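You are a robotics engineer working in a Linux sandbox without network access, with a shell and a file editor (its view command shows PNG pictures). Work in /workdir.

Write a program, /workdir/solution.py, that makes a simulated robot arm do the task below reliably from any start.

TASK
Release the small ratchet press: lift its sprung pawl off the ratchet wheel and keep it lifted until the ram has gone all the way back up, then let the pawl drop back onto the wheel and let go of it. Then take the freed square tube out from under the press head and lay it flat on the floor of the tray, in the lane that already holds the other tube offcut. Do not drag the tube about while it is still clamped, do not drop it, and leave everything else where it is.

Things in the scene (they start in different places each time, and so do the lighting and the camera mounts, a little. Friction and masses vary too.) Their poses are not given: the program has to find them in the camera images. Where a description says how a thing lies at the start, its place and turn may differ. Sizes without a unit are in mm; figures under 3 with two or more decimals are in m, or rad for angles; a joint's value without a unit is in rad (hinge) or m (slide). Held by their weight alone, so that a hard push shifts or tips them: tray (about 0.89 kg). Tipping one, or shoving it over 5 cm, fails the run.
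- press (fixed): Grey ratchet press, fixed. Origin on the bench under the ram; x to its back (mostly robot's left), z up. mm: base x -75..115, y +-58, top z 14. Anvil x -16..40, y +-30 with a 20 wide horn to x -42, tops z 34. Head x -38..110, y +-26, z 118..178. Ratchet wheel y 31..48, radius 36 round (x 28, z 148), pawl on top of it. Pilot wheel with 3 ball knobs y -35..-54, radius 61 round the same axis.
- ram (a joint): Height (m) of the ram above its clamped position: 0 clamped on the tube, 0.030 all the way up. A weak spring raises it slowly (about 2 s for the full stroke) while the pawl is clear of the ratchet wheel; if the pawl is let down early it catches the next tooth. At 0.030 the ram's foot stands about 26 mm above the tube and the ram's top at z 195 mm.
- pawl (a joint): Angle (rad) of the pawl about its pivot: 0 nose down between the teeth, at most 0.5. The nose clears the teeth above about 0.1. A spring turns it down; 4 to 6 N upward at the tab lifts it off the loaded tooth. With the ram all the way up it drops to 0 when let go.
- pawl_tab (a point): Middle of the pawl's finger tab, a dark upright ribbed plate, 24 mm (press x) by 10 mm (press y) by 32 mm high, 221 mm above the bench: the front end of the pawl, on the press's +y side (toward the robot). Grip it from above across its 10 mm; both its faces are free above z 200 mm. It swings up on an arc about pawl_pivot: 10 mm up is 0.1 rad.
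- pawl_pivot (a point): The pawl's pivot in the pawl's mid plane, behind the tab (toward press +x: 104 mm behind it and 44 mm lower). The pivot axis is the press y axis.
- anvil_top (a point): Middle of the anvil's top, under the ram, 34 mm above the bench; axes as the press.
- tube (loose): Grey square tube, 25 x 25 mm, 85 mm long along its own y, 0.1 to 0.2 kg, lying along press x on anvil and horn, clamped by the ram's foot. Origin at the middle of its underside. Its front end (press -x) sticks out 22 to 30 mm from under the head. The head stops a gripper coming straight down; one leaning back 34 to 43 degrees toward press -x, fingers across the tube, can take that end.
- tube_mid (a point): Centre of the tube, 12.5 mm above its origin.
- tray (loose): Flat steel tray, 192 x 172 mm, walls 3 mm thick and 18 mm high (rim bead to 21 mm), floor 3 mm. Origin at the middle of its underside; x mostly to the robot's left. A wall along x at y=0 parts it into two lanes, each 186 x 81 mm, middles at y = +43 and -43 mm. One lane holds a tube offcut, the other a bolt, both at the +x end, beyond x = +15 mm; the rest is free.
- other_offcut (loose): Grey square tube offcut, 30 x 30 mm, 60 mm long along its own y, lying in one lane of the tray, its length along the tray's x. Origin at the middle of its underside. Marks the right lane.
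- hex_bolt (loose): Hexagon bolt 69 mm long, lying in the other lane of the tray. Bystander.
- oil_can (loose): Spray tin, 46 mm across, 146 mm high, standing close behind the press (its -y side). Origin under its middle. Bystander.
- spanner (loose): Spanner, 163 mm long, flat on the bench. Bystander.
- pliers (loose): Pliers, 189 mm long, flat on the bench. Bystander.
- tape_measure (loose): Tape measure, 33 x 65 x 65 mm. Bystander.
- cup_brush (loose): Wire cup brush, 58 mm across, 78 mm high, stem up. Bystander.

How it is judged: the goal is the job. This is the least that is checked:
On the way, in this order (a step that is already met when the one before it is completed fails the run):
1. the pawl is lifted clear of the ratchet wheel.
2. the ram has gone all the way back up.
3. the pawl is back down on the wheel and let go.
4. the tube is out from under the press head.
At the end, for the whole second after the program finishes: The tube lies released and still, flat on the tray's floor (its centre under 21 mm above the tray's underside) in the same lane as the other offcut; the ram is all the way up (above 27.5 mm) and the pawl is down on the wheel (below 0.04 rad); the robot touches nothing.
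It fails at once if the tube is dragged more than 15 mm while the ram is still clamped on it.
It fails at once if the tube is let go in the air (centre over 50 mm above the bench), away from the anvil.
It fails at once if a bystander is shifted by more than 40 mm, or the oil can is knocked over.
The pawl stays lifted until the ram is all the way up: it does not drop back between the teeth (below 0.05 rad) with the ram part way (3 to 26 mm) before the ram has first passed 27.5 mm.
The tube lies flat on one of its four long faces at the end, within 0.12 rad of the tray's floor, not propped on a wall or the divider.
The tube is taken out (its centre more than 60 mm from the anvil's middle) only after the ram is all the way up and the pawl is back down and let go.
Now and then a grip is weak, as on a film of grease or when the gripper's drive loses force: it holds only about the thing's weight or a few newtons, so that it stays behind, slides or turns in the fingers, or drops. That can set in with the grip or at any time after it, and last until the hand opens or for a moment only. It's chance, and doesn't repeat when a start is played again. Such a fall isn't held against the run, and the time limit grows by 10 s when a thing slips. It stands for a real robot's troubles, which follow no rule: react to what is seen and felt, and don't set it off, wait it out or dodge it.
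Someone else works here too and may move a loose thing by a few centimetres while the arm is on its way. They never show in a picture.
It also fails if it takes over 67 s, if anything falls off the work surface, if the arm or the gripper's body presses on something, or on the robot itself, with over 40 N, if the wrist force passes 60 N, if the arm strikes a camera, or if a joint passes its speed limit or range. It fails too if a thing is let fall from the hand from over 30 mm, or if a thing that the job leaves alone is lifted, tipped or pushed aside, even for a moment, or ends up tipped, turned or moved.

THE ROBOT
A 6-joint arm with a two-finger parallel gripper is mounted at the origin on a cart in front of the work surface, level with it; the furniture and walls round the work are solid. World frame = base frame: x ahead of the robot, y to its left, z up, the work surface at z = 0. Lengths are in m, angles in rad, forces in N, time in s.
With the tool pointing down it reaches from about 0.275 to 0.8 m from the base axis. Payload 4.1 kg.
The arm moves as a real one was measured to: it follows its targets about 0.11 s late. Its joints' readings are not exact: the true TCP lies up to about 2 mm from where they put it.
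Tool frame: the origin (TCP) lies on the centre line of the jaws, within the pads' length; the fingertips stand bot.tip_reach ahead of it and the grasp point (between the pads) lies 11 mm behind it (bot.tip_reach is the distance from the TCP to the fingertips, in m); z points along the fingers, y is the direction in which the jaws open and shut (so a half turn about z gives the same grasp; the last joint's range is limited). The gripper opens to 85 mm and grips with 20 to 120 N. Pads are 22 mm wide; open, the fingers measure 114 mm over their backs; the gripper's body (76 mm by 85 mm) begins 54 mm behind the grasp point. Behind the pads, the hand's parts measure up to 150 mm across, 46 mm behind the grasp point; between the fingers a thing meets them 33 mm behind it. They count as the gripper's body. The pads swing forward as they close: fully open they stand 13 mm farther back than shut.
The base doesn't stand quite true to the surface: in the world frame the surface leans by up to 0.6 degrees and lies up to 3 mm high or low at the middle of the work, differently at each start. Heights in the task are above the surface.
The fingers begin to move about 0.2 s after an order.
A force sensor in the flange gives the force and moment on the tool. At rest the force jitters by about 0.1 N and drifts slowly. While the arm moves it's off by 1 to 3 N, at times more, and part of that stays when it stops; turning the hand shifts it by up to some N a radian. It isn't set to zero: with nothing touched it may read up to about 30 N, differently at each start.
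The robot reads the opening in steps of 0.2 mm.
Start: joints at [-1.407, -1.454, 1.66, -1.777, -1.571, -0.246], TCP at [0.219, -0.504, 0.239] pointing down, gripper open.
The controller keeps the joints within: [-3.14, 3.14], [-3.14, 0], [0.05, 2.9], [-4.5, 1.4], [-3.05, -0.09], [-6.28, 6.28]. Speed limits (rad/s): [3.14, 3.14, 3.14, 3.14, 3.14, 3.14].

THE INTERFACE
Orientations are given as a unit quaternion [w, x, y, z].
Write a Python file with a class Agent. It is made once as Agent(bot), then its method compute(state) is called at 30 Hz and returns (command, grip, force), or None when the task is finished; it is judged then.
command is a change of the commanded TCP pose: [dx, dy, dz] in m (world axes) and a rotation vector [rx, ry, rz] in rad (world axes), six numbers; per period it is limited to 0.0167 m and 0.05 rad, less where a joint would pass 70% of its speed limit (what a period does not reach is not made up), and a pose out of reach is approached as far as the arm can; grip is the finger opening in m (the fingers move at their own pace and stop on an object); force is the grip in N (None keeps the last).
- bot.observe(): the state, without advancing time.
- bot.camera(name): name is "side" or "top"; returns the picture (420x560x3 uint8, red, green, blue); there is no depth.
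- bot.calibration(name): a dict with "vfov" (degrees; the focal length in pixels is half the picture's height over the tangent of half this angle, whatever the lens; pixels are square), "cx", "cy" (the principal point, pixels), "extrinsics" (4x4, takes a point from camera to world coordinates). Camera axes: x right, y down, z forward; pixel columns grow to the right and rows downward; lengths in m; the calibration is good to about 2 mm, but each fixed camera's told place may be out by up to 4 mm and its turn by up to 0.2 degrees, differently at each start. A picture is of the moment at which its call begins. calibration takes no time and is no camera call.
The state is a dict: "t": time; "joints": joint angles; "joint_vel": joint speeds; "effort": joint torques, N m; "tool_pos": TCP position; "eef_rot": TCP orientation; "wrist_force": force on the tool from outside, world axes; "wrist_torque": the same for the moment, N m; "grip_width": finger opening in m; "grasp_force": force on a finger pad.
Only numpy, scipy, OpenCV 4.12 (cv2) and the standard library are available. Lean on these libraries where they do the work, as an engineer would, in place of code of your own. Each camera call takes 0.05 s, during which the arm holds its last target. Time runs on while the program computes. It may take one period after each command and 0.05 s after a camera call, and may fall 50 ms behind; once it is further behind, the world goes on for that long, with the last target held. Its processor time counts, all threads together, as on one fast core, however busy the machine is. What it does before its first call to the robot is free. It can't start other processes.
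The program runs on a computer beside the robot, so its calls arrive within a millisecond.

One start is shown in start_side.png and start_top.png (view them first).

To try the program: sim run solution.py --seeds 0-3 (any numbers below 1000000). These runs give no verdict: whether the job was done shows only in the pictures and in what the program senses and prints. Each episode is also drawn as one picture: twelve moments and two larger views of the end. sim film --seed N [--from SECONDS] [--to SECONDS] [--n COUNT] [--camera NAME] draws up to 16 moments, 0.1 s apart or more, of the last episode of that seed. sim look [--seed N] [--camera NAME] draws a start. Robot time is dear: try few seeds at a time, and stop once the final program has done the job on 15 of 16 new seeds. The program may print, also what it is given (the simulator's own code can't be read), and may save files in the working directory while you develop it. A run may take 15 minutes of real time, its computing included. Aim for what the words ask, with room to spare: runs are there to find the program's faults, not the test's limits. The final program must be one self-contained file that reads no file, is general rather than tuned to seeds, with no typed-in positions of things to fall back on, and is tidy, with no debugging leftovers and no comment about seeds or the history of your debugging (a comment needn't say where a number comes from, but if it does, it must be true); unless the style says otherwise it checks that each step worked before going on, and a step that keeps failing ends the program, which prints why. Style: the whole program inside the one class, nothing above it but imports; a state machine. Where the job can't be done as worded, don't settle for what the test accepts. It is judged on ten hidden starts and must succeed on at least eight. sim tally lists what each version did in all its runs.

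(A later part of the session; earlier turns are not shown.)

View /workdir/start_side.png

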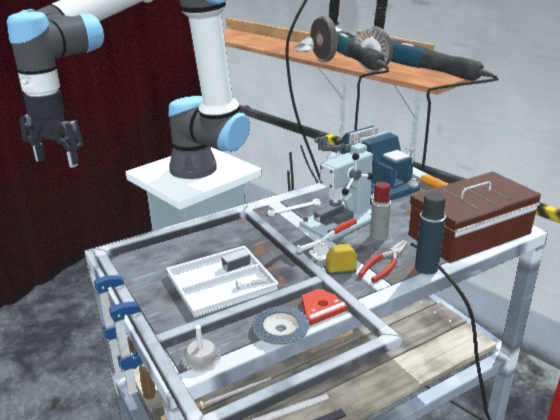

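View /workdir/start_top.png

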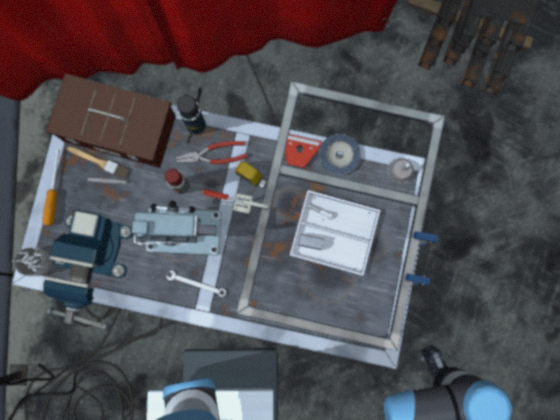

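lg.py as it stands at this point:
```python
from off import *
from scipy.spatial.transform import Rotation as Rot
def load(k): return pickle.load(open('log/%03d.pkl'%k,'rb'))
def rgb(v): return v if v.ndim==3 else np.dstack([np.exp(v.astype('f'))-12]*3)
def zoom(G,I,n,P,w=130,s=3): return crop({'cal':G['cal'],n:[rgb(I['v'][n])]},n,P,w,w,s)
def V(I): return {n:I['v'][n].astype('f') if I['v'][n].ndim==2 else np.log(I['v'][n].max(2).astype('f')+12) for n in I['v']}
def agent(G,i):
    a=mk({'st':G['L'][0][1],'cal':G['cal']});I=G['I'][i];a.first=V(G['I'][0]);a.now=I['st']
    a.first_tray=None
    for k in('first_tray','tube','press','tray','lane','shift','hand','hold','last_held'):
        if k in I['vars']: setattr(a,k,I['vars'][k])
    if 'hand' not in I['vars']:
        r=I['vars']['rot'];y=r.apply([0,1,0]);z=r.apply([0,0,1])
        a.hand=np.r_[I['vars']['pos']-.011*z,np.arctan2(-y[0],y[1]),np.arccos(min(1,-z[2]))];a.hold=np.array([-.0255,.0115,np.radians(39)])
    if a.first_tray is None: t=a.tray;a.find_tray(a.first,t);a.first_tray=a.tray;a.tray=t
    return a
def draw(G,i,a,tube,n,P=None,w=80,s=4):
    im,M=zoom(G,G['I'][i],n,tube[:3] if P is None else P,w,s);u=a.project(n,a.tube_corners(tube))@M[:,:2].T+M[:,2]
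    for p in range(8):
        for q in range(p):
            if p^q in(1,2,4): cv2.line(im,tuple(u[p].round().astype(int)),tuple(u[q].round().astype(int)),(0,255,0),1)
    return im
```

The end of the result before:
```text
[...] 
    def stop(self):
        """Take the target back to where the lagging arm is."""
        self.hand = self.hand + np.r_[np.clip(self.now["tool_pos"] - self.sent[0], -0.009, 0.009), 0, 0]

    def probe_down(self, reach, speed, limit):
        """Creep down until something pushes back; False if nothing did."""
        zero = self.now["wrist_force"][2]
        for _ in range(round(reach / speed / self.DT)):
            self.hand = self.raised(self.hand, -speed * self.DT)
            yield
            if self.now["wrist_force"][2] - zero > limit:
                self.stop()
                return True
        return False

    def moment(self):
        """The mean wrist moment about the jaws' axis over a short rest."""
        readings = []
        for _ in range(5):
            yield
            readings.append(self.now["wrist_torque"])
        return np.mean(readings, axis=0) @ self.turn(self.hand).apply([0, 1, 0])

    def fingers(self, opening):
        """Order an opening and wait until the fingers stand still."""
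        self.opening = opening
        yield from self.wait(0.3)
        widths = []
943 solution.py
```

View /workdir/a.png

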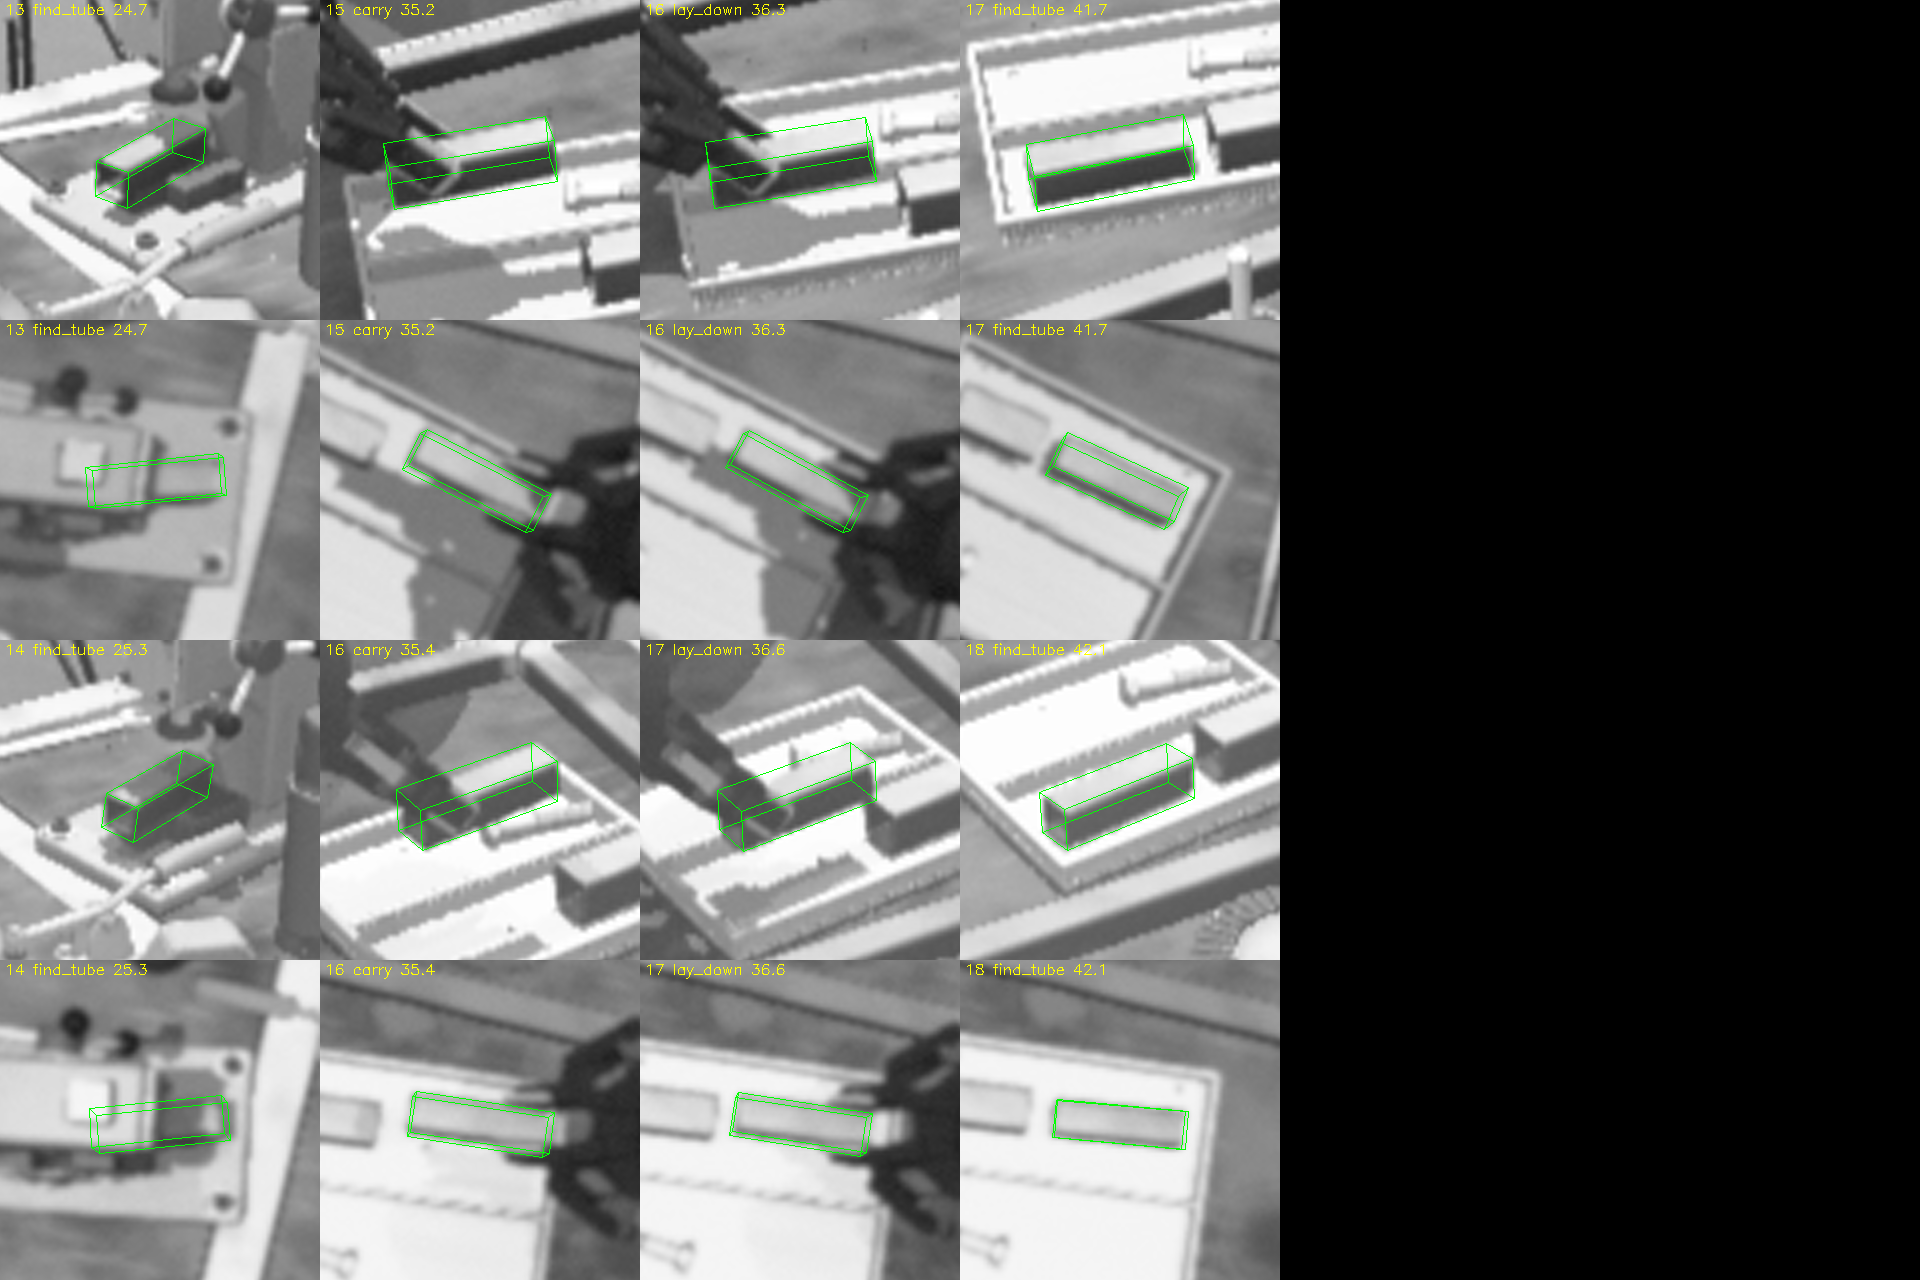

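```bash
cd /workdir; sed -n '420,620p' solution.py; grep -c 'def ' solution.py; grep -o 'def [a-z_]*' solution.py | sort | uniq -d; grep -n 'dbg\|seed\|open(' solution.py; awk 'length>125' solution.py
```

```bash
cd /workdir; sim run solution.py --seeds 2000-2015 > f.txt; grep -v 'drawn\|printed' f.txt | sed 's/(forces.*limit)//'
```

```text
        widths = []
        while len(widths) < 4 or (np.ptp(widths[-4:]) > 0.0003 and len(widths) < 45):
            widths.append(self.now["grip_width"])
            yield

    def slacken(self):
        """Ease the fingers apart until the tube can turn between them; a lower force order alone does not."""
        width = self.now["grip_width"]
        for opening in width + np.arange(0.0005, 0.0035, 0.00005):
            if self.now["grasp_force"] < 18:
                return
            self.opening = opening
            yield

    def swing_pawl(self, end, seconds):
        """Carry the gripped tab along its arc to a pawl angle, the hand turning with it; stop if it resists."""
        arm = self.local(self.press, self.tab_grip[:3]) - self.PIVOT
        zero = self.now["wrist_force"]
        for angle in np.linspace(-self.hand[4], end, round(seconds / self.DT)):
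            if np.linalg.norm(self.now["wrist_force"] - zero) > 24:
                self.stop()
                break
            spot = self.place(self.press, self.PIVOT + Rot.from_euler("Y", angle).apply(arm))
            self.hand = np.r_[spot, self.tab_grip[3], -angle]
            yield
        yield from self.wait(0.1)

    def go_home(self):
        if np.allclose(self.hand, self.home):
            return
        near_press = np.linalg.norm(self.hand[:2] - self.press[:2]) < 0.15
        away = self.backed_off(self.hand, 0.05) if near_press else self.raised(self.hand, 0.05)
        yield from self.move(away, 0.15, settle=0)
        yield from self.rise(0.15)
        yield from self.move(self.home, 0.45, settle=0.25)

    def holding(self):
        return self.opening == 0 and 0.019 < self.now["grip_width"] < 0.032

    # ----------------------------------------------------------------- geometry

    @staticmethod
    def turn(hand):
        return Rot.from_euler("ZY", [hand[3], np.pi - hand[4]])

    @staticmethod
    def raised(hand, height):
        return hand + [0, 0, height, 0, 0]

    def backed_off(self, hand, distance):
        return hand - np.r_[self.turn(hand).apply([0, 0, distance]), 0, 0]

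    @staticmethod
    def place(pose, points):
        """Points of a frame (x, y, z, yaw) in the world; a stack of poses gives one row each."""
        if pose.ndim > 1:
            pose = pose[:, None]
        c, s = np.cos(pose[..., 3]), np.sin(pose[..., 3])
        x, y, z = np.moveaxis(np.asarray(points, float), -1, 0)
        return np.stack([c * x - s * y + pose[..., 0], s * x + c * y + pose[..., 1], z + pose[..., 2]], -1)

    @staticmethod
    def local(pose, points):
        return Rot.from_euler("Z", -pose[3]).apply(points - pose[:3])

    @staticmethod
    def grid(*axes):
        return np.stack(np.meshgrid(*axes, indexing="ij"), -1).reshape(-1, len(axes))

    def clamped_tube(self):
        return np.r_[self.place(self.press, self.TUBE_CLAMPED), self.press[3], 0, 0]

    def tube_corners(self, tube):
        return tube[:3] + Rot.from_euler("ZYX", tube[3:]).apply(self.CORNERS * self.TUBE_HALF)

    @staticmethod
    def held_tube(hand, hold):
        """The tube's pose for a hold, or for each of a stack of holds."""
        along, up, angle = np.transpose(hold)
        zero = np.zeros_like(angle)
        angles = np.stack([zero + hand[3], angle - hand[4], zero], -1)
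        centre = hand[:3] - Rot.from_euler("ZYX", angles).apply(np.stack([along, zero, up], -1))
        return np.concatenate([centre, angles], -1)

    @staticmethod
    def hand_on(tube, hold):
        """The hand's pose that gives a hold on a tube."""
        spot = tube[:3] + Rot.from_euler("ZY", tube[3:5]).apply([hold[0], 0, hold[1]])
        return np.r_[spot, tube[3], hold[2] - tube[4]]

    def tube_hangs(self):
        return abs(self.hold[2] - self.hand[4]) > 0.1

    def tube_in_lane(self):
        ends = self.local(self.tray, self.tube_corners(self.tube)).reshape(2, 4, 3).mean(axis=1)
        return (np.abs(ends[:, 1] - self.lane).max() < self.LANE_HALF - 0.008 and np.abs(ends[:, 0]).max() < 0.098
                and ends[:, 2].mean() < 0.026 and np.ptp(ends[:, 2]) < 0.011 and abs(self.tube[5]) < 0.45)

    # ----------------------------------------------------------------- planning

    @staticmethod
    def hand_boxes(opening):
        """Centres and half sizes of fingers, linkage and body, about the grasp point."""
        y = opening / 2 + 0.005
        return (np.array([[0, y, -0.004], [0, -y, -0.004], [0, 0, -0.048], [0, 0, -0.194]]),
                np.array([[0.011, 0.005, 0.023], [0.011, 0.005, 0.023], [0.018, 0.068, 0.018], [0.038, 0.043, 0.14]]))

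    def obstacles(self):
        """Points on the press, on the tray with its contents and on the cup brush."""
        def fill(boxes):
            return np.concatenate([self.grid(*[np.linspace(a, b, int((b - a) / 0.007) + 2) for a, b in zip(*box)])
                                   for box in boxes])
        contents = [[[0.02, self.lane - 0.018, 0.033], [0.087, self.lane + 0.018, 0.033]],
                    [[0.02, -self.lane - 0.018, 0.018], [0.087, -self.lane + 0.018, 0.018]]]
        brush = fill([[[-0.018, -0.018, 0.034], [0.018, 0.018, 0.034]], [[-0.004, -0.004, 0.034], [0.004, 0.004, 0.078]]])
        return np.unique(np.concatenate([self.place(self.press, fill(self.PRESS_BOXES)),
                                         self.place(self.tray, fill([*self.TRAY_BOXES, *contents])),
                                         *[self.place(pose, brush) for pose in self.brushes]]), axis=0)

    def clearance(self, hand, opening, points):
        """Smallest gap between the hand and the points; negative where they overlap."""
        centres, halves = self.hand_boxes(opening)
        gaps = np.abs(self.turn(hand).inv().apply(points - hand[:3])[:, None] - centres) - halves
        return (np.linalg.norm(np.maximum(gaps, 0), axis=2) + np.minimum(gaps.max(axis=2), 0)).min()

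    def plan_grasp(self):
        """The grasp with room for the hand that is most upright and nearest the tube's middle."""
        if np.array_equal(self.tube, self.clamped_tube()):
            hold = np.array([-0.023, 0.0115, np.radians(40)])
            return self.hand_on(self.tube, hold), hold
        points = self.obstacles()
        axes = Rot.from_euler("ZYX", self.tube[3:]).as_matrix().T
        sides = axes[1:] if abs(axes[0, 2]) > 0.9 else np.cross([0, 0, 1], axes[:1])
        best = (-np.inf, None, None)
        for jaws, end in itertools.product(np.r_[sides, -sides], (1, -1)):
            swivel = (np.arctan2(-jaws[0], jaws[1]) - self.tray[3] + np.pi) % (2 * np.pi) - np.pi
            yaw = self.tray[3] + swivel
            pitch = np.arctan2(-end * axes[0, 2], end * axes[0, :2] @ [np.cos(yaw), np.sin(yaw)])
            for along, angle in self.grid([-0.026, -0.013, 0], np.radians([0, 15, 30, 42])):
                hold = np.array([along, 0.019 * np.cos(angle) + 0.011 * np.sin(angle) - 0.008, angle])
                hand = self.hand_on(np.r_[self.tube[:3], yaw, pitch], hold)
                tried = any(np.linalg.norm(hand[:3] - other[:3]) < 0.018
                            and self.turn(hand).apply([0, 0, 1]) @ self.turn(other).apply([0, 0, 1]) > 0.94
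                            for other in self.blocked)
                if tried or abs(hand[4]) > np.radians(54):
                    continue
                room = self.clearance(hand, self.GRASP_OPENING, points)
                merit = min(room, 0.005) - 0.06 * abs(along) - 0.001 * (abs(hand[4]) + angle) - 0.0005 * abs(swivel)
                if room > -0.005 and merit > best[0]:
                    best = (merit, hand, hold)
        return best[1:]

    def plan_place(self, hold=None):
        """The hand pose that lays the tube in the lane, set aside or askew if the hand needs the room."""
        hold = self.hold if hold is None else hold
        points = self.obstacles()
        points = points[np.linalg.norm(points - self.tray[:3], axis=1) < 0.3]
        best = (-np.inf, None)
        for aside, askew in self.grid(np.arange(-3, 4) * 0.004, np.arange(-4, 5) * 0.1):
            centre = [np.mean(self.FREE_X), self.lane + aside, self.FLOOR + self.TUBE_HALF[2]]
            hand = self.hand_on(np.r_[self.place(self.tray, centre), self.tray[3] + askew, 0], hold)
            spare = self.LANE_HALF - abs(aside) - self.TUBE_HALF[:2] @ np.abs([np.sin(askew), np.cos(askew)])
            room = min(self.clearance(hand, self.RELEASE_OPENING, points), spare, 0.012)
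            merit = room - 0.03 * abs(aside) - 0.002 * abs(askew)
            if merit > best[0]:
                best = (merit, hand)
        return best[1]

    # ------------------------------------------------------------ vision: basics

    def look(self, count):
        """Both cameras' log brightness, averaged over some pictures, and the top view's warmth of colour."""
        views = {}
        for name in self.CAMERAS:
            picture = np.mean([self.bot.camera(name) for _ in range(count)], axis=0, dtype=np.float32)
            views[name] = np.log(picture.max(axis=2) + 12)
            if name == "top":
                views["warmth"] = 1.15 * np.log(picture[..., 0] + 12) - np.log(picture[..., 2] + 12)
        return views

    def project(self, name, points):
        lens = self.lens[name]
        rays = (points.reshape(-1, 3) @ lens[:, :3].T + lens[:, 3]).reshape(points.shape)
        return rays[..., :2] / rays[..., 2:] + self.shift[name]

    @staticmethod
    def read(image, pixels):
        rows = pixels.astype(np.float32).reshape(-1, pixels.shape[-2], 2)
        values = cv2.remap(image, rows, None, cv2.INTER_LINEAR, borderMode=cv2.BORDER_REPLICATE)
        return values.reshape(pixels.shape[:-1] + image.shape[2:])

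    def sample(self, image, name, points):
        return self.read(image, self.project(name, points))

    @staticmethod
    def blur(image, size):
        return cv2.GaussianBlur(image, (0, 0), size)

    def workspace(self, step):
        spots = self.grid(np.arange(0.2, 0.8, step), np.arange(-0.7, 0.7, step), [0.0], [0.0])
        reach = np.hypot(spots[:, 0], spots[:, 1])
88
def score
```

```text
seed 2000: ran (34.69 s, 0.69 s of it while the program computed)
  peaks : {'wrist_N': 16.61, 'joint_speed': 0.45}
    23.4 s, carry: the tube has turned in the fingers.
    Done: the tube lies in the offcut's lane.
seed 2001: ran (34.63 s, 0.82 s of it while the program computed)
  peaks : {'wrist_N': 11.6, 'joint_speed': 0.38}
    24.3 s, carry: the tube has turned in the fingers.
    Done: the tube lies in the offcut's lane.
seed 2002: ran (33.72 s, 0.68 s of it while the program computed)
  peaks : {'wrist_N': 19.55, 'joint_speed': 0.44}
    23.4 s, carry: the tube has turned in the fingers.
    Done: the tube lies in the offcut's lane.
seed 2003: ran (31.87 s, 0.44 s of it while the program computed)
  peaks : {'wrist_N': 10.2, 'joint_speed': 0.38}
    Done: the tube lies in the offcut's lane.
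seed 2004: ran (32.02 s, 0.66 s of it while the program computed)
  peaks : {'wrist_N': 12.7, 'joint_speed': 0.42}
    Done: the tube lies in the offcut's lane.
seed 2005: ran (32.35 s, 0.42 s of it while the program computed)
  peaks : {'wrist_N': 10.56, 'joint_speed': 0.39}
    Done: the tube lies in the offcut's lane.
seed 2006: ran (32.62 s, 0.42 s of it while the program computed)
  peaks : {'wrist_N': 10.93, 'joint_speed': 0.43}
    Done: the tube lies in the offcut's lane.
seed 2007: ran (32.92 s, 0.36 s of it while the program computed)
  peaks : {'wrist_N': 13.98, 'joint_speed': 0.38}
    Done: the tube lies in the offcut's lane.
seed 2008: ran (32.29 s, 0.46 s of it while the program computed)
  peaks : {'wrist_N': 14.81, 'joint_speed': 0.5}
    Done: the tube lies in the offcut's lane.
seed 2009: ran (31.97 s, 0.28 s of it while the program computed)
  peaks : {'wrist_N': 10.67, 'joint_speed': 0.46}
    Done: the tube lies in the offcut's lane.
seed 2010: ran (32.11 s, 0.38 s of it while the program computed)
  peaks : {'wrist_N': 10.45, 'joint_speed': 0.5}
    Done: the tube lies in the offcut's lane.
seed 2011: ran (32.08 s, 0.75 s of it while the program computed)
  peaks : {'wrist_N': 10.53, 'joint_speed': 0.47}
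    Done: the tube lies in the offcut's lane.
seed 2012: ran (32.56 s, 0.46 s of it while the program computed)
  peaks : {'wrist_N': 10.81, 'joint_speed': 0.46}
    Done: the tube lies in the offcut's lane.
seed 2013: ran (32.4 s, 1.07 s of it while the program computed)
  peaks : {'wrist_N': 10.28, 'joint_speed': 0.4}
    Done: the tube lies in the offcut's lane.
seed 2014: ran (34.11 s, 0.68 s of it while the program computed)
  peaks : {'wrist_N': 12.37, 'joint_speed': 0.37}
    24.5 s, lay_down: the tube has turned in the fingers.
    Done: the tube lies in the offcut's lane.
seed 2015: ran (34.01 s, 0.64 s of it while the program computed)
  peaks : {'wrist_N': 15.83, 'joint_speed': 0.34}
    24.1 s, carry: the tube has turned in the fingers.
    Done: the tube lies in the offcut's lane.
16 run
```

```bash
cd /workdir; python3 - <<'E'
import cv2,numpy as np,re,subprocess
fs=re.findall(r'picture: (\S+)',open('f.txt').read());ims=[]
for f in fs:
    im=cv2.imread(f);a=im[675+130:675+370,110:480];b=im[675+150:675+390,720:1050]
    x=np.hstack([a,b]);x=cv2.convertScaleAbs(x,alpha=1.4);cv2.putText(x,f[-8:-4],(4,16),0,.6,(0,255,255),2);ims.append(x)
ims+=[ims[0]*0]*2
cv2.imwrite('a.png',np.vstack([np.hstack(ims[i:i+3]) for i in range(0,18,3)]))
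rows=[]
for s,t in((2000,23.4),(2001,24.3),(2002,23.4),(2014,24.5),(2015,24.1),(2003,23.4)):
    o=subprocess.run(f'sim film --seed {s} --from {t-2.4} --to {t} --n 4 --camera side',shell=True,capture_output=True,text=True).stdout
    im=cv2.imread(o.split()[-1]);print(im.shape);rows.append(im)
cv2.imwrite('b.png',cv2.convertScaleAbs(np.vstack(rows),alpha=1.6))
E
```

View /workdir/a.png

View /workdir/b.png

```text
(900, 1200, 3)
(900, 1200, 3)
(900, 1200, 3)
(900, 1200, 3)
(900, 1200, 3)
(900, 1200, 3)
```

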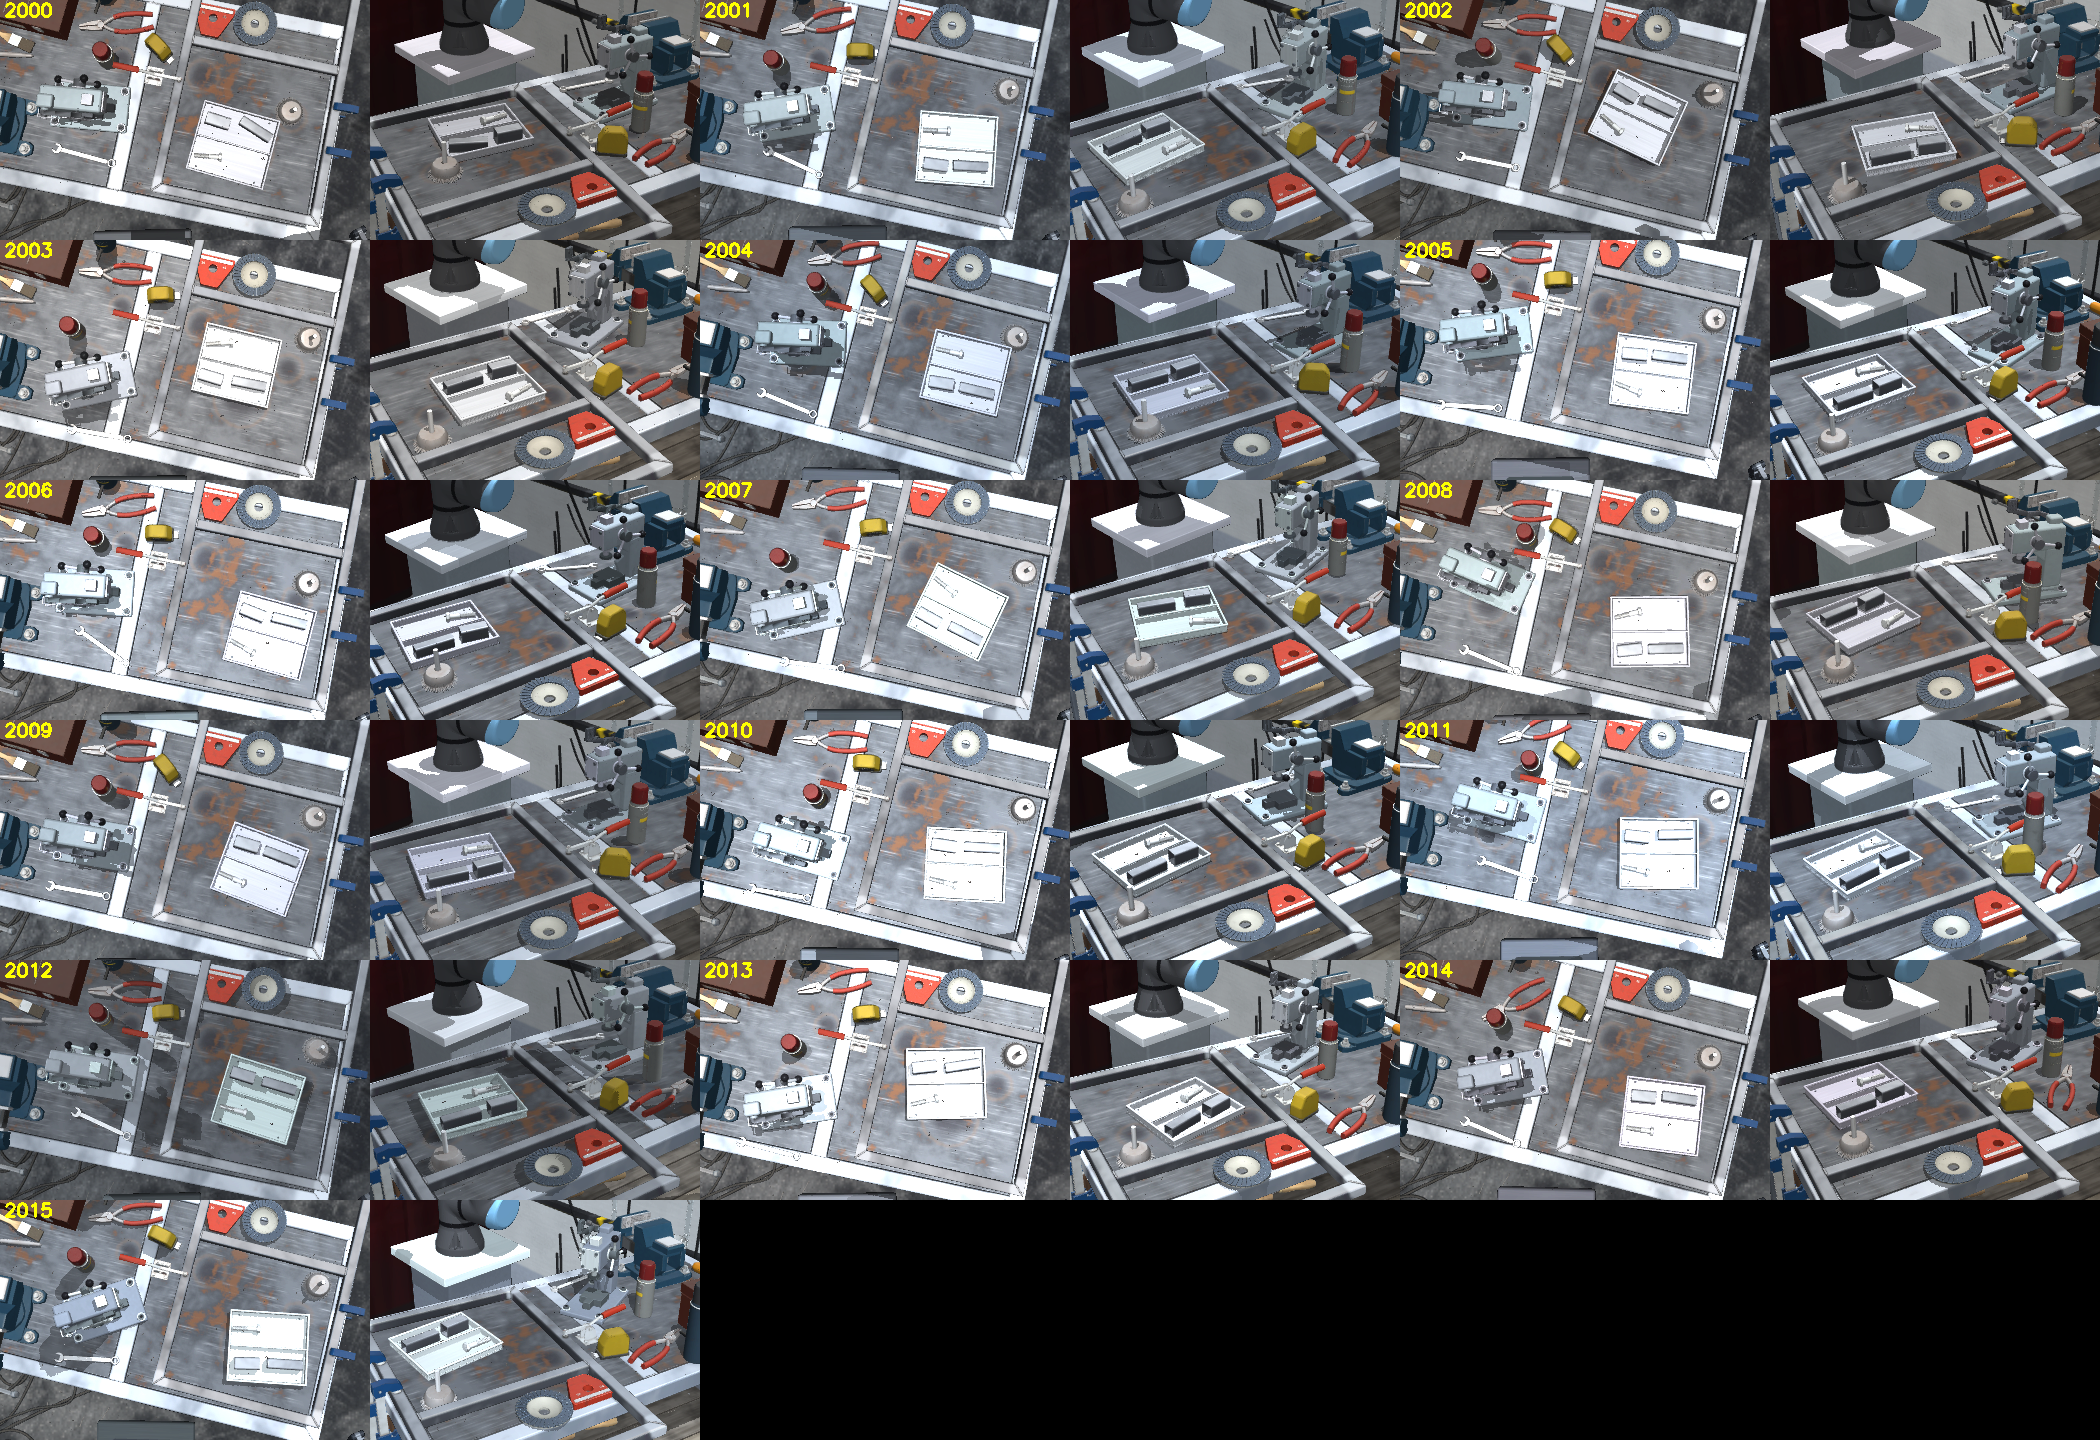

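```text
read_image /workdir/b.png failed: ret.returncode=1, ret.stderr=b'convert: the picture is 1200x5400 pixels; each side may be at most 4096\n'
```

```bash
cd /workdir; python3 - <<'E'
import cv2,numpy as np
im=cv2.imread('b.png');ims=[cv2.resize(im[900*i+450+170:900*i+450+330,600+110:600+310],None,fx=3,fy=3,interpolation=cv2.INTER_CUBIC) for i in range(6)]
cv2.imwrite('a.png',np.vstack([np.hstack(ims[:3]),np.hstack(ims[3:])]))
E
sim tally solution.py | tail -8
```

View /workdir/a.png

```text
version 9, dev.py: 2 runs, on seeds 13-14; peak wrist force 11 N, highest fall 52 mm, largest shift of a thing to be left alone 5 mm
version 10, dev.py: 2 runs, on seeds 15-16; peak wrist force 46 N, highest fall 5 mm, largest shift of a thing to be left alone 7 mm
version 11, dev.py: 2 runs, on seeds 15-16; peak wrist force 28 N, highest fall 0 mm, largest shift of a thing to be left alone 0 mm
version 12, dev.py: 2 runs, on seeds 17-18; peak wrist force 11 N, highest fall 0 mm, largest shift of a thing to be left alone 0 mm
version 13, dev.py: 12 runs, on seeds 100-111; peak wrist force 16 N, highest fall 1 mm, largest shift of a thing to be left alone 0 mm
version 14, dev.py: 1 runs, on seeds 20; peak wrist force 12 N, highest fall 0 mm, largest shift of a thing to be left alone 3 mm
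version 15, dev.py: 2 runs, on seeds 21-22; peak wrist force 11 N, highest fall 4 mm, largest shift of a thing to be left alone 0 mm
version 16, solution.py as it stands: 16 runs, on seeds 2000-2015; peak wrist force 20 N, highest fall 0 mm, largest shift of a thing to be left alone 0 mm
```

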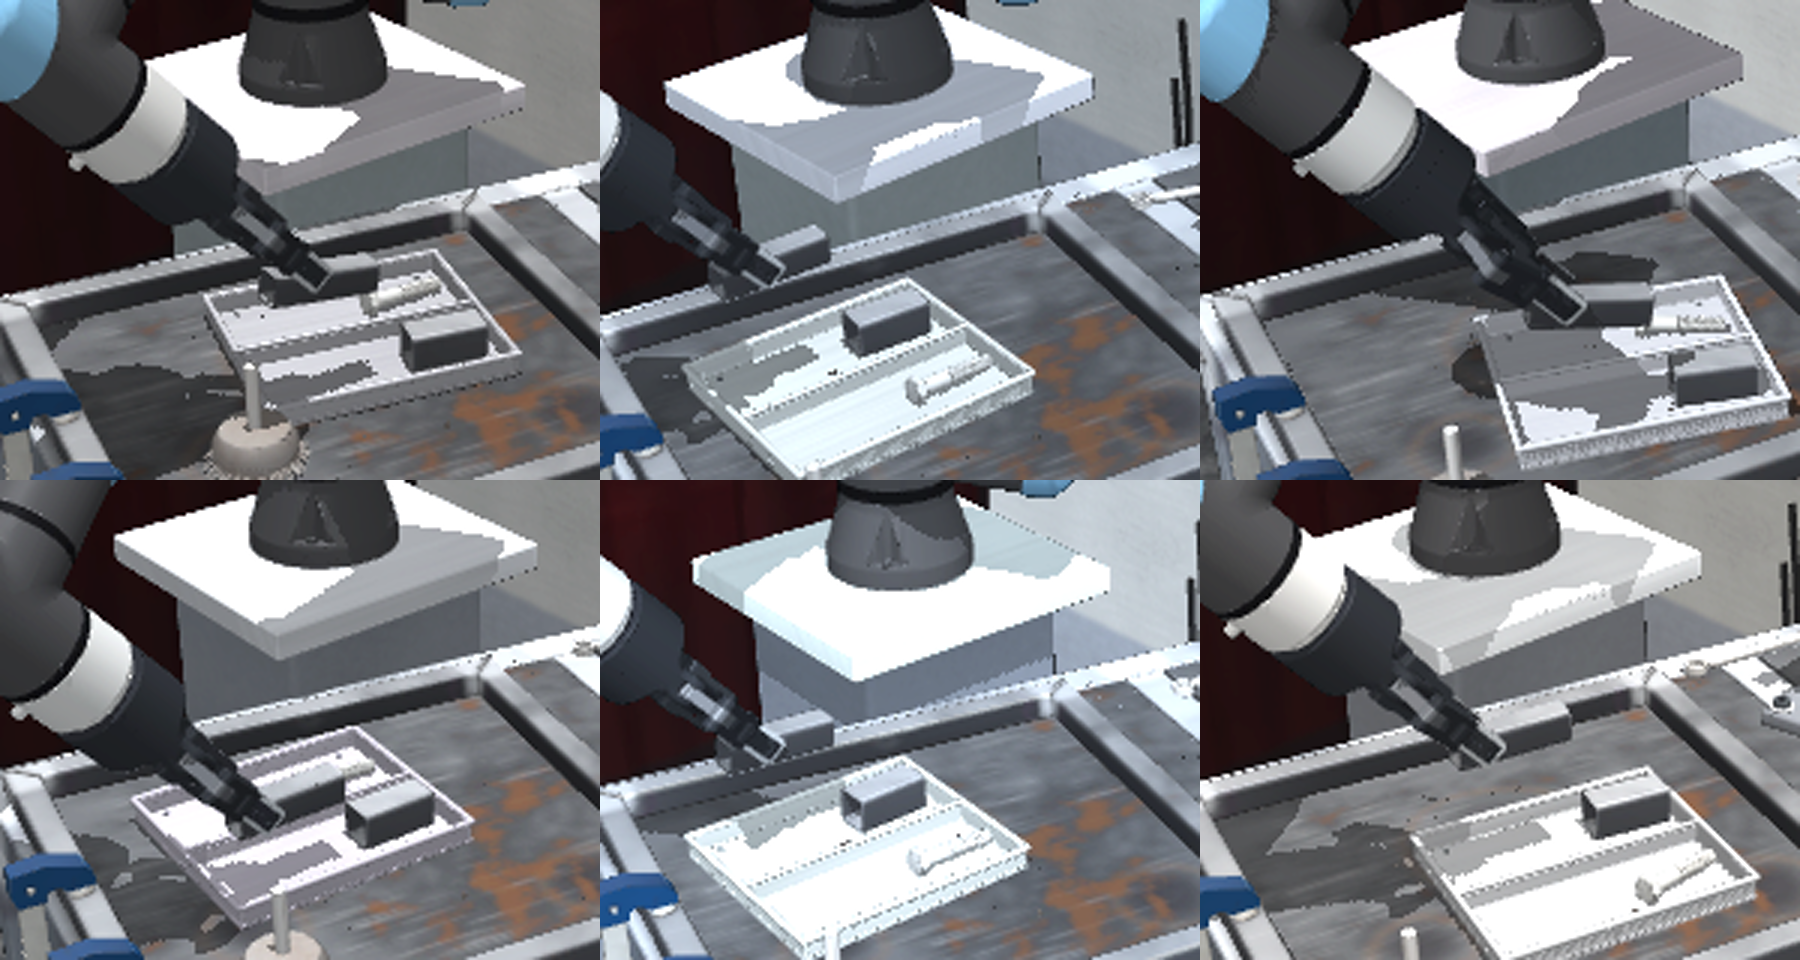

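```bash
cd /workdir; sim tally | cut -c1-190; python3 - <<'E'
from lg import *
G=load(985969);I=G['I'];a=agent(G,-1)
for i in range(len(I)):
    if I[i]['state'] in('survey','carry','find_tube'): b=agent(G,-1);b.find_brush(V(I[i]));print(i,I[i]['state'],[b.local(b.tray,p[:3]) for p in b.brushes])
L=[l for l in G['L'] if 39<l[1]['t']<44.5]
for s,st,h,o in L[::4]: print(s,round(st['t'],2),a.local(a.tray,h[:3]),round(h[3]-a.tray[3],2),st['wrist_force']-L[0][1]['wrist_force'],st['wrist_torque']-L[0][1]['wrist_torque'])
d=[cv2.resize(rgb(np.log(12+np.abs(V(I[-1])[n]-V(I[0])[n])*500)),None,fx=1.6,fy=1.6) for n in('top','side')]
cv2.imwrite('a.png',grid(d,2))
E
```

View /workdir/a.png

```text
versions 1-4: 33 runs
version 5, dev.py: 2 runs, on seeds 9-10; peak wrist force 0 N, highest fall 0 mm, largest shift of a thing to be left alone 0 mm
version 6, dev.py: 1 runs, on seeds 7; peak wrist force 13 N, highest fall 0 mm, largest shift of a thing to be left alone 0 mm
version 7, dev.py: 2 runs, on seeds 9-10; peak wrist force 38 N, highest fall 7 mm, largest shift of a thing to be left alone 14 mm
version 8, dev.py: 2 runs, on seeds 11-12; peak wrist force 10 N, highest fall 4 mm, largest shift of a thing to be left alone 0 mm
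version 9, dev.py: 2 runs, on seeds 13-14; peak wrist force 11 N, highest fall 52 mm, largest shift of a thing to be left alone 5 mm
version 10, dev.py: 2 runs, on seeds 15-16; peak wrist force 46 N, highest fall 5 mm, largest shift of a thing to be left alone 7 mm
version 11, dev.py: 2 runs, on seeds 15-16; peak wrist force 28 N, highest fall 0 mm, largest shift of a thing to be left alone 0 mm
version 12, dev.py: 2 runs, on seeds 17-18; peak wrist force 11 N, highest fall 0 mm, largest shift of a thing to be left alone 0 mm
version 13, dev.py: 12 runs, on seeds 100-111; peak wrist force 16 N, highest fall 1 mm, largest shift of a thing to be left alone 0 mm
version 14, dev.py: 1 runs, on seeds 20; peak wrist force 12 N, highest fall 0 mm, largest shift of a thing to be left alone 3 mm
version 15, dev.py: 2 runs, on seeds 21-22; peak wrist force 11 N, highest fall 4 mm, largest shift of a thing to be left alone 0 mm
version 16, solution.py as it stands: 16 runs, on seeds 2000-2015; peak wrist force 20 N, highest fall 0 mm, largest shift of a thing to be left alone 0 mm
0 survey [array([-0.134, -0.099,  0.   ])]
18 find_tube [array([-0.134, -0.099,  0.   ])]
19 carry [array([-0.134, -0.099,  0.   ])]
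20 carry [array([-0.23 , -0.063,  0.   ])]
22 find_tube [array([-0.137, -0.096,  0.   ])]
carry 39.02 [-0.049 -0.04   0.12 ] -0.01 [0. 0. 0.] [0. 0. 0.]
carry 39.16 [-0.059 -0.04   0.12 ] -0.01 [-1.804  0.434  2.099] [ 0.     0.    -0.002]
carry 39.29 [-0.06 -0.04  0.12] -0.01 [-1.296  0.275  1.549] [-0.007  0.009  0.016]
carry 39.42 [-0.06 -0.04  0.12] -0.01 [-0.652  0.857  1.006] [0.05  0.002 0.008]
lay_down 39.76 [-0.06  -0.04   0.116] -0.01 [-1.09   1.275  1.155] [ 0.09  -0.01   0.016]
lay_down 39.89 [-0.061 -0.04   0.107] -0.0 [-0.17   1.982  1.818] [0.112 0.012 0.003]
lay_down 40.02 [-0.061 -0.04   0.094] 0.0 [-1.383  0.927  0.85 ] [0.09 0.01 0.  ]
lay_down 40.16 [-0.062 -0.04   0.082] 0.0 [1.019 0.185 1.772] [ 0.071  0.004 -0.004]
lay_down 40.29 [-0.062 -0.04   0.074] 0.01 [-1.315  1.098  1.945] [0.043 0.    0.009]
lay_down 40.42 [-0.062 -0.04   0.072] 0.01 [-0.638  0.642  1.645] [ 0.028 -0.01   0.013]
lay_down 40.56 [-0.062 -0.04   0.072] 0.01 [-0.569  1.423  1.653] [ 0.06  -0.007  0.001]
lay_down 40.96 [-0.062 -0.04   0.071] 0.01 [-0.864  1.207  1.763] [ 0.081 -0.011  0.014]
lay_down 41.09 [-0.062 -0.04   0.066] 0.0 [-1.241  1.322  2.18 ] [ 0.099 -0.003  0.012]
lay_down 41.23 [-0.063 -0.039  0.059] 0.0 [-0.423  1.497  1.917] [ 0.102  0.003 -0.   ]
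lay_down 41.36 [-0.063 -0.039  0.052] 0.0 [-0.906  2.112  1.91 ] [ 0.087 -0.017 -0.008]
lay_down 41.49 [-0.063 -0.039  0.045] 0.0 [-0.445  1.406  1.283] [0.066 0.002 0.01 ]
lay_down 41.62 [-0.064 -0.039  0.041] 0.0 [-0.474  1.976  0.94 ] [ 0.053 -0.001  0.011]
lay_down 41.76 [-0.064 -0.039  0.041] 0.0 [-0.396  1.359  1.507] [ 0.053 -0.004  0.005]
lay_down 41.89 [-0.064 -0.039  0.041] 0.0 [-0.527  0.86   1.843] [ 0.072  0.001 -0.004]
lay_down 42.02 [-0.064 -0.039  0.041] 0.0 [-0.606  0.942  1.75 ] [0.076 0.001 0.006]
lay_down 42.16 [-0.064 -0.039  0.039] 0.0 [-0.852  0.849  1.183] [ 0.082 -0.011  0.013]
lay_down 42.29 [-0.064 -0.039  0.037] 0.0 [-1.331  0.992  1.663] [0.076 0.001 0.015]
lay_down 42.42 [-0.064 -0.039  0.036] 0.0 [0.01  1.343 2.083] [ 0.079  0.    -0.002]
lay_down 42.56 [-0.064 -0.039  0.034] 0.0 [-0.689  1.748  2.145] [0.085 0.003 0.005]
lay_down 42.69 [-0.064 -0.039  0.033] 0.0 [-0.936  2.044  2.772] [ 0.258 -0.061  0.039]
lay_down 42.83 [-0.064 -0.039  0.031] 0.0 [-0.122  1.636  2.301] [ 0.184 -0.053  0.001]
lay_down 42.96 [-0.064 -0.039  0.029] 0.0 [-0.556  1.778  2.02 ] [ 0.212 -0.043  0.04 ]
find_tube 43.09 [-0.064 -0.039  0.031] 0.0 [-1.588  2.002  6.943] [1.163 0.237 0.143]
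find_tube 43.23 [-0.064 -0.039  0.031] 0.0 [-0.763  1.35   2.837] [0.356 0.005 0.029]
find_tube 43.36 [-0.064 -0.039  0.031] 0.0 [-0.815  1.212  3.258] [ 0.353 -0.014  0.01 ]
find_tube 43.49 [-0.064 -0.039  0.033] 0.0 [-0.847  1.406  3.082] [ 0.354 -0.013  0.006]
find_tube 43.62 [-0.064 -0.039  0.046] 0.0 [-0.934  1.096  2.373] [0.245 0.001 0.001]
find_tube 43.76 [-0.064 -0.039  0.065] 0.0 [-0.491 -0.218  1.182] [ 0.278 -0.01   0.013]
find_tube 43.89 [-0.064 -0.039  0.079] 0.0 [-0.448  1.184  3.622] [ 0.344 -0.002 -0.003]
find_tube 44.02 [-0.064 -0.039  0.083] 0.0 [ 0.124 -0.399  3.848] [0.397 0.009 0.012]
find_tube 44.16 [-0.064 -0.039  0.1  ] 0.0 [-0.887  0.852  0.469] [ 0.237 -0.     0.022]
find_tube 44.29 [-0.064 -0.039  0.126] 0.0 [-1.335  1.808  1.801] [0.271 0.004 0.013]
find_tube 44.42 [-0.064 -0.039  0.146] 0.0 [-0.052  1.711  3.053] [ 0.362 -0.003  0.005]
```

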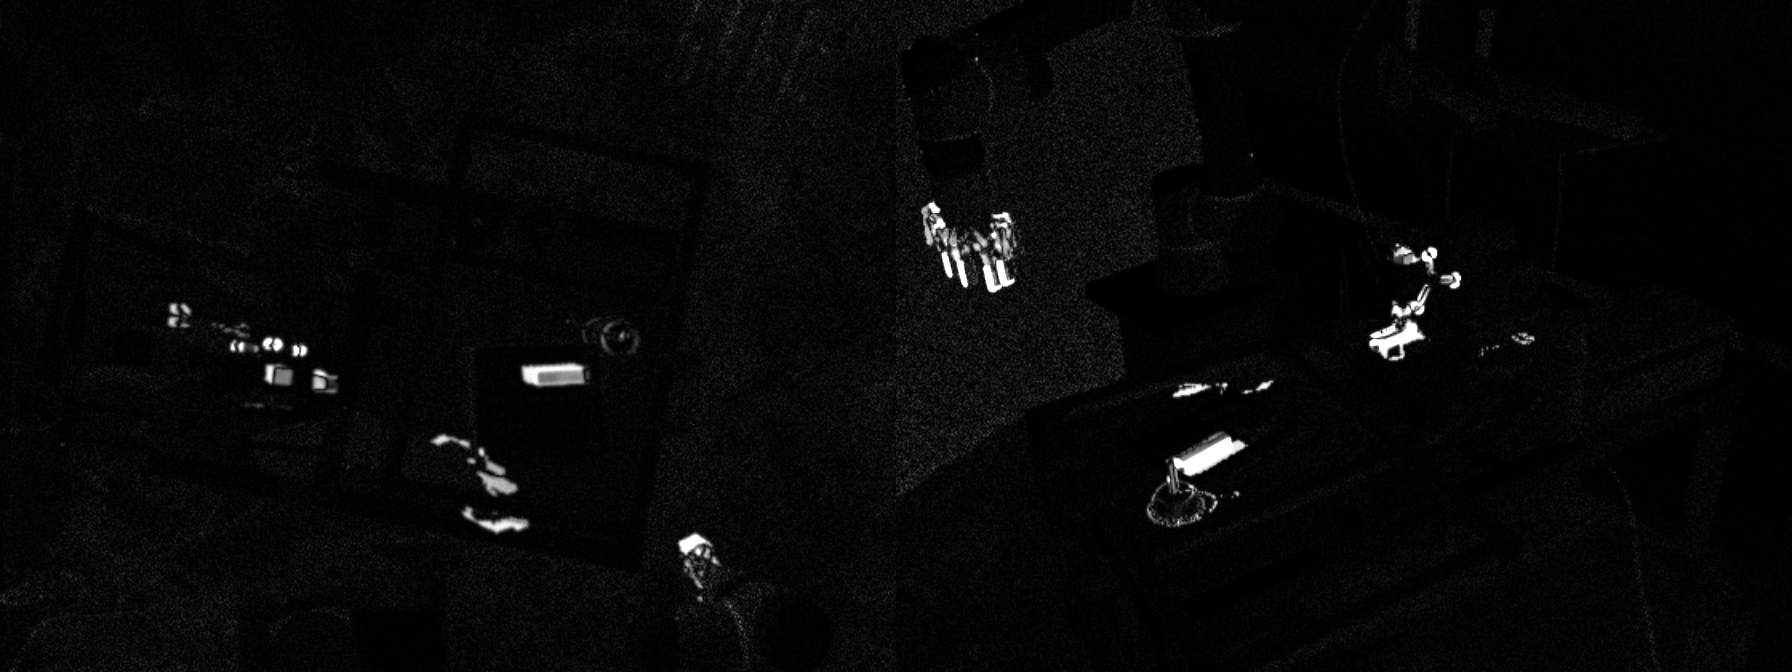

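```bash
cd /workdir; python3 - <<'E'
s=open('solution.py').read()
def rep(a,b):
    global s
    assert a in s,a
    s=s.replace(a,b)
rep('''        return (np.array([[0, y, -0.004], [0, -y, -0.004], [0, 0, -0.048], [0, 0, -0.194]]),
                np.array([[0.011, 0.005, 0.023], [0.011, 0.005, 0.023], [0.018, 0.068, 0.018], [0.038, 0.043, 0.14]]))
''','''        finger, linkage, body = [0.011, 0.005, 0.023], [0.02, 0.069, 0.035], [0.038, 0.043, 0.14]
        return (np.array([[0, y, -0.004], [0, -y, -0.004], [0, 0, -0.065], [0, 0, -0.194]]),
                np.array([finger, finger, linkage, body]))
''')
rep("np.arange(-3, 4) * 0.004, np.arange(-4, 5) * 0.1","np.arange(-4, 5) * 0.003, np.arange(-7, 8) * 0.075")
open('solution.py','w').write(s)
E
python3 - <<'E'
from lg import *
import re
G=load(985969);a=agent(G,-2);a.hold=np.array([-.026,.0115,.698])
for b in[(-134,-99),(-128,-93),(-140,-72),(-116,-117),(-125,-111),(-188,-60),(-146,-111),(-128,-60),(-150,-43),(-68,-147),(-90,-120)]:
    a.brushes=[np.r_[a.place(a.tray,[b[0]/1e3,b[1]/1e3,0]),0]];t=time.time();p=a.plan_place();t=time.time()-t
    print(b,a.local(a.tray,p[:3]),round(p[3]-a.tray[3],2),round(a.clearance(p,.037,a.obstacles())*1e3,1),round(t,2))
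# in-hand score: level hold against the best turned one
for k in re.findall(r'log/(\d+)',open('o.txt').read())+['985969','145954','146584','1','2','3','4','5','6','0']:
    G=load(int(k));I=G['I'];o=[]
    for i in ([i for i in range(len(I)) if I[i]['state'] in('carry','lay_down')][-2:] or [12,13]):
        a=agent(G,i);f=a.tube_score(V(I[i]),.8);sc=lambda h:f(a.held_tube(a.hand,h))
        h0,v0=a.climb(sc,a.hold,(.002,.0007,0),2);h1,v1=a.climb(sc,a.hold,(.002,.0015,.04),2)
        o+=[round(float(v0),2),round(float(v1-v0),2),h1-a.hold]
    print(k,*o)
E
```

```text
(-134, -99) [-0.062 -0.034  0.027] -0.23 4.6 0.02
(-128, -93) [-0.061 -0.033  0.027] -0.38 3.2 0.02
(-140, -72) [-0.059 -0.03   0.027] -0.52 0.9 0.02
(-116, -117) [-0.061 -0.039  0.027] -0.38 8.8 0.02
(-125, -111) [-0.061 -0.036  0.027] -0.38 6.1 0.02
(-188, -60) [-0.063 -0.043  0.027] 0.0 13.5 0.02
(-146, -111) [-0.063 -0.042  0.027] 0.07 11.3 0.02
(-128, -60) [-0.059 -0.018  0.027] -0.52 -3.7 0.02
(-150, -43) [-0.06  -0.032  0.027] -0.45 0.9 0.02
(-68, -147) [-0.063 -0.043  0.027] 0.0 13.5 0.02
(-90, -120) [-0.062 -0.038  0.027] -0.3 8.4 0.02
220260 0.68 0.01 [-0.003  0.003 -0.048] 0.82 0.0 [-0.002  0.004 -0.056]
220352 1.02 0.01 [-0.005  0.    -0.016] 1.11 0.01 [ 0.     0.003 -0.024]
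220311 0.86 0.01 [ 0.001  0.002 -0.04 ] 0.67 0.03 [ 0.001  0.004 -0.056]
220208 0.85 0.01 [-0.005  0.001 -0.024] 1.0 0.01 [ 0.    -0.004  0.04 ]
366722 1.01 0.0 [-0.006 -0.002  0.056] 0.83 0.01 [ 0.001  0.001 -0.04 ]
381428 1.03 0.0 [-0.003  0.001 -0.008] 0.9 0.01 [ 0.001  0.001 -0.04 ]
385191 0.88 0.0 [-0.006  0.002 -0.024] 1.16 0.02 [ 0.001  0.002 -0.04 ]
487974 0.77 0.03 [ 0.001  0.004 -0.04 ] 0.99 0.0 [0.    0.002 0.   ]
509330 1.0 0.01 [-0.002  0.     0.024] 0.87 0.04 [ 0.001 -0.001  0.064]
547708 0.95 0.01 [-0.008  0.     0.032] 1.14 0.0 [ 0.001  0.002 -0.016]
610269 0.79 0.0 [0.001 0.    0.   ] 0.93 -0.0 [-0.001  0.001  0.   ]
631515 0.6 0.32 [0.002 0.005 0.104] 0.47 0.34 [-0.002  0.005  0.104]
985969 0.95 0.0 [-0.002 -0.001 -0.016] 0.86 -0.0 [0. 0. 0.]
145954 1.03 0.01 [-0.003  0.002 -0.04 ] 0.81 0.04 [ 0.001  0.002 -0.056]
146584 0.98 0.04 [-0.004  0.005 -0.08 ] 0.9 0.04 [-0.004 -0.003  0.064]
1 1.09 0.03 [-0.005  0.002  0.04 ] 1.07 0.05 [-0.006  0.001  0.056]
2 1.12 0.01 [-0.006  0.003 -0.032] 1.04 0.01 [-0.005  0.003 -0.032]
3 0.81 0.08 [-0.006  0.006 -0.112] 1.2 -0.0 [-0.008  0.003 -0.016]
4 0.69 0.0 [-0.001  0.001 -0.016] 0.99 0.0 [-0.001  0.    -0.016]
5 1.16 0.01 [ 0.001  0.003 -0.016] 0.88 0.01 [ 0.003  0.005 -0.096]
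6 0.96 0.02 [-0.004  0.003 -0.04 ] 0.84 0.01 [-0.008  0.002 -0.024]
0 1.25 0.01 [-0.007  0.002 -0.024] 1.1 0.01 [-0.006  0.003 -0.04 ]
```

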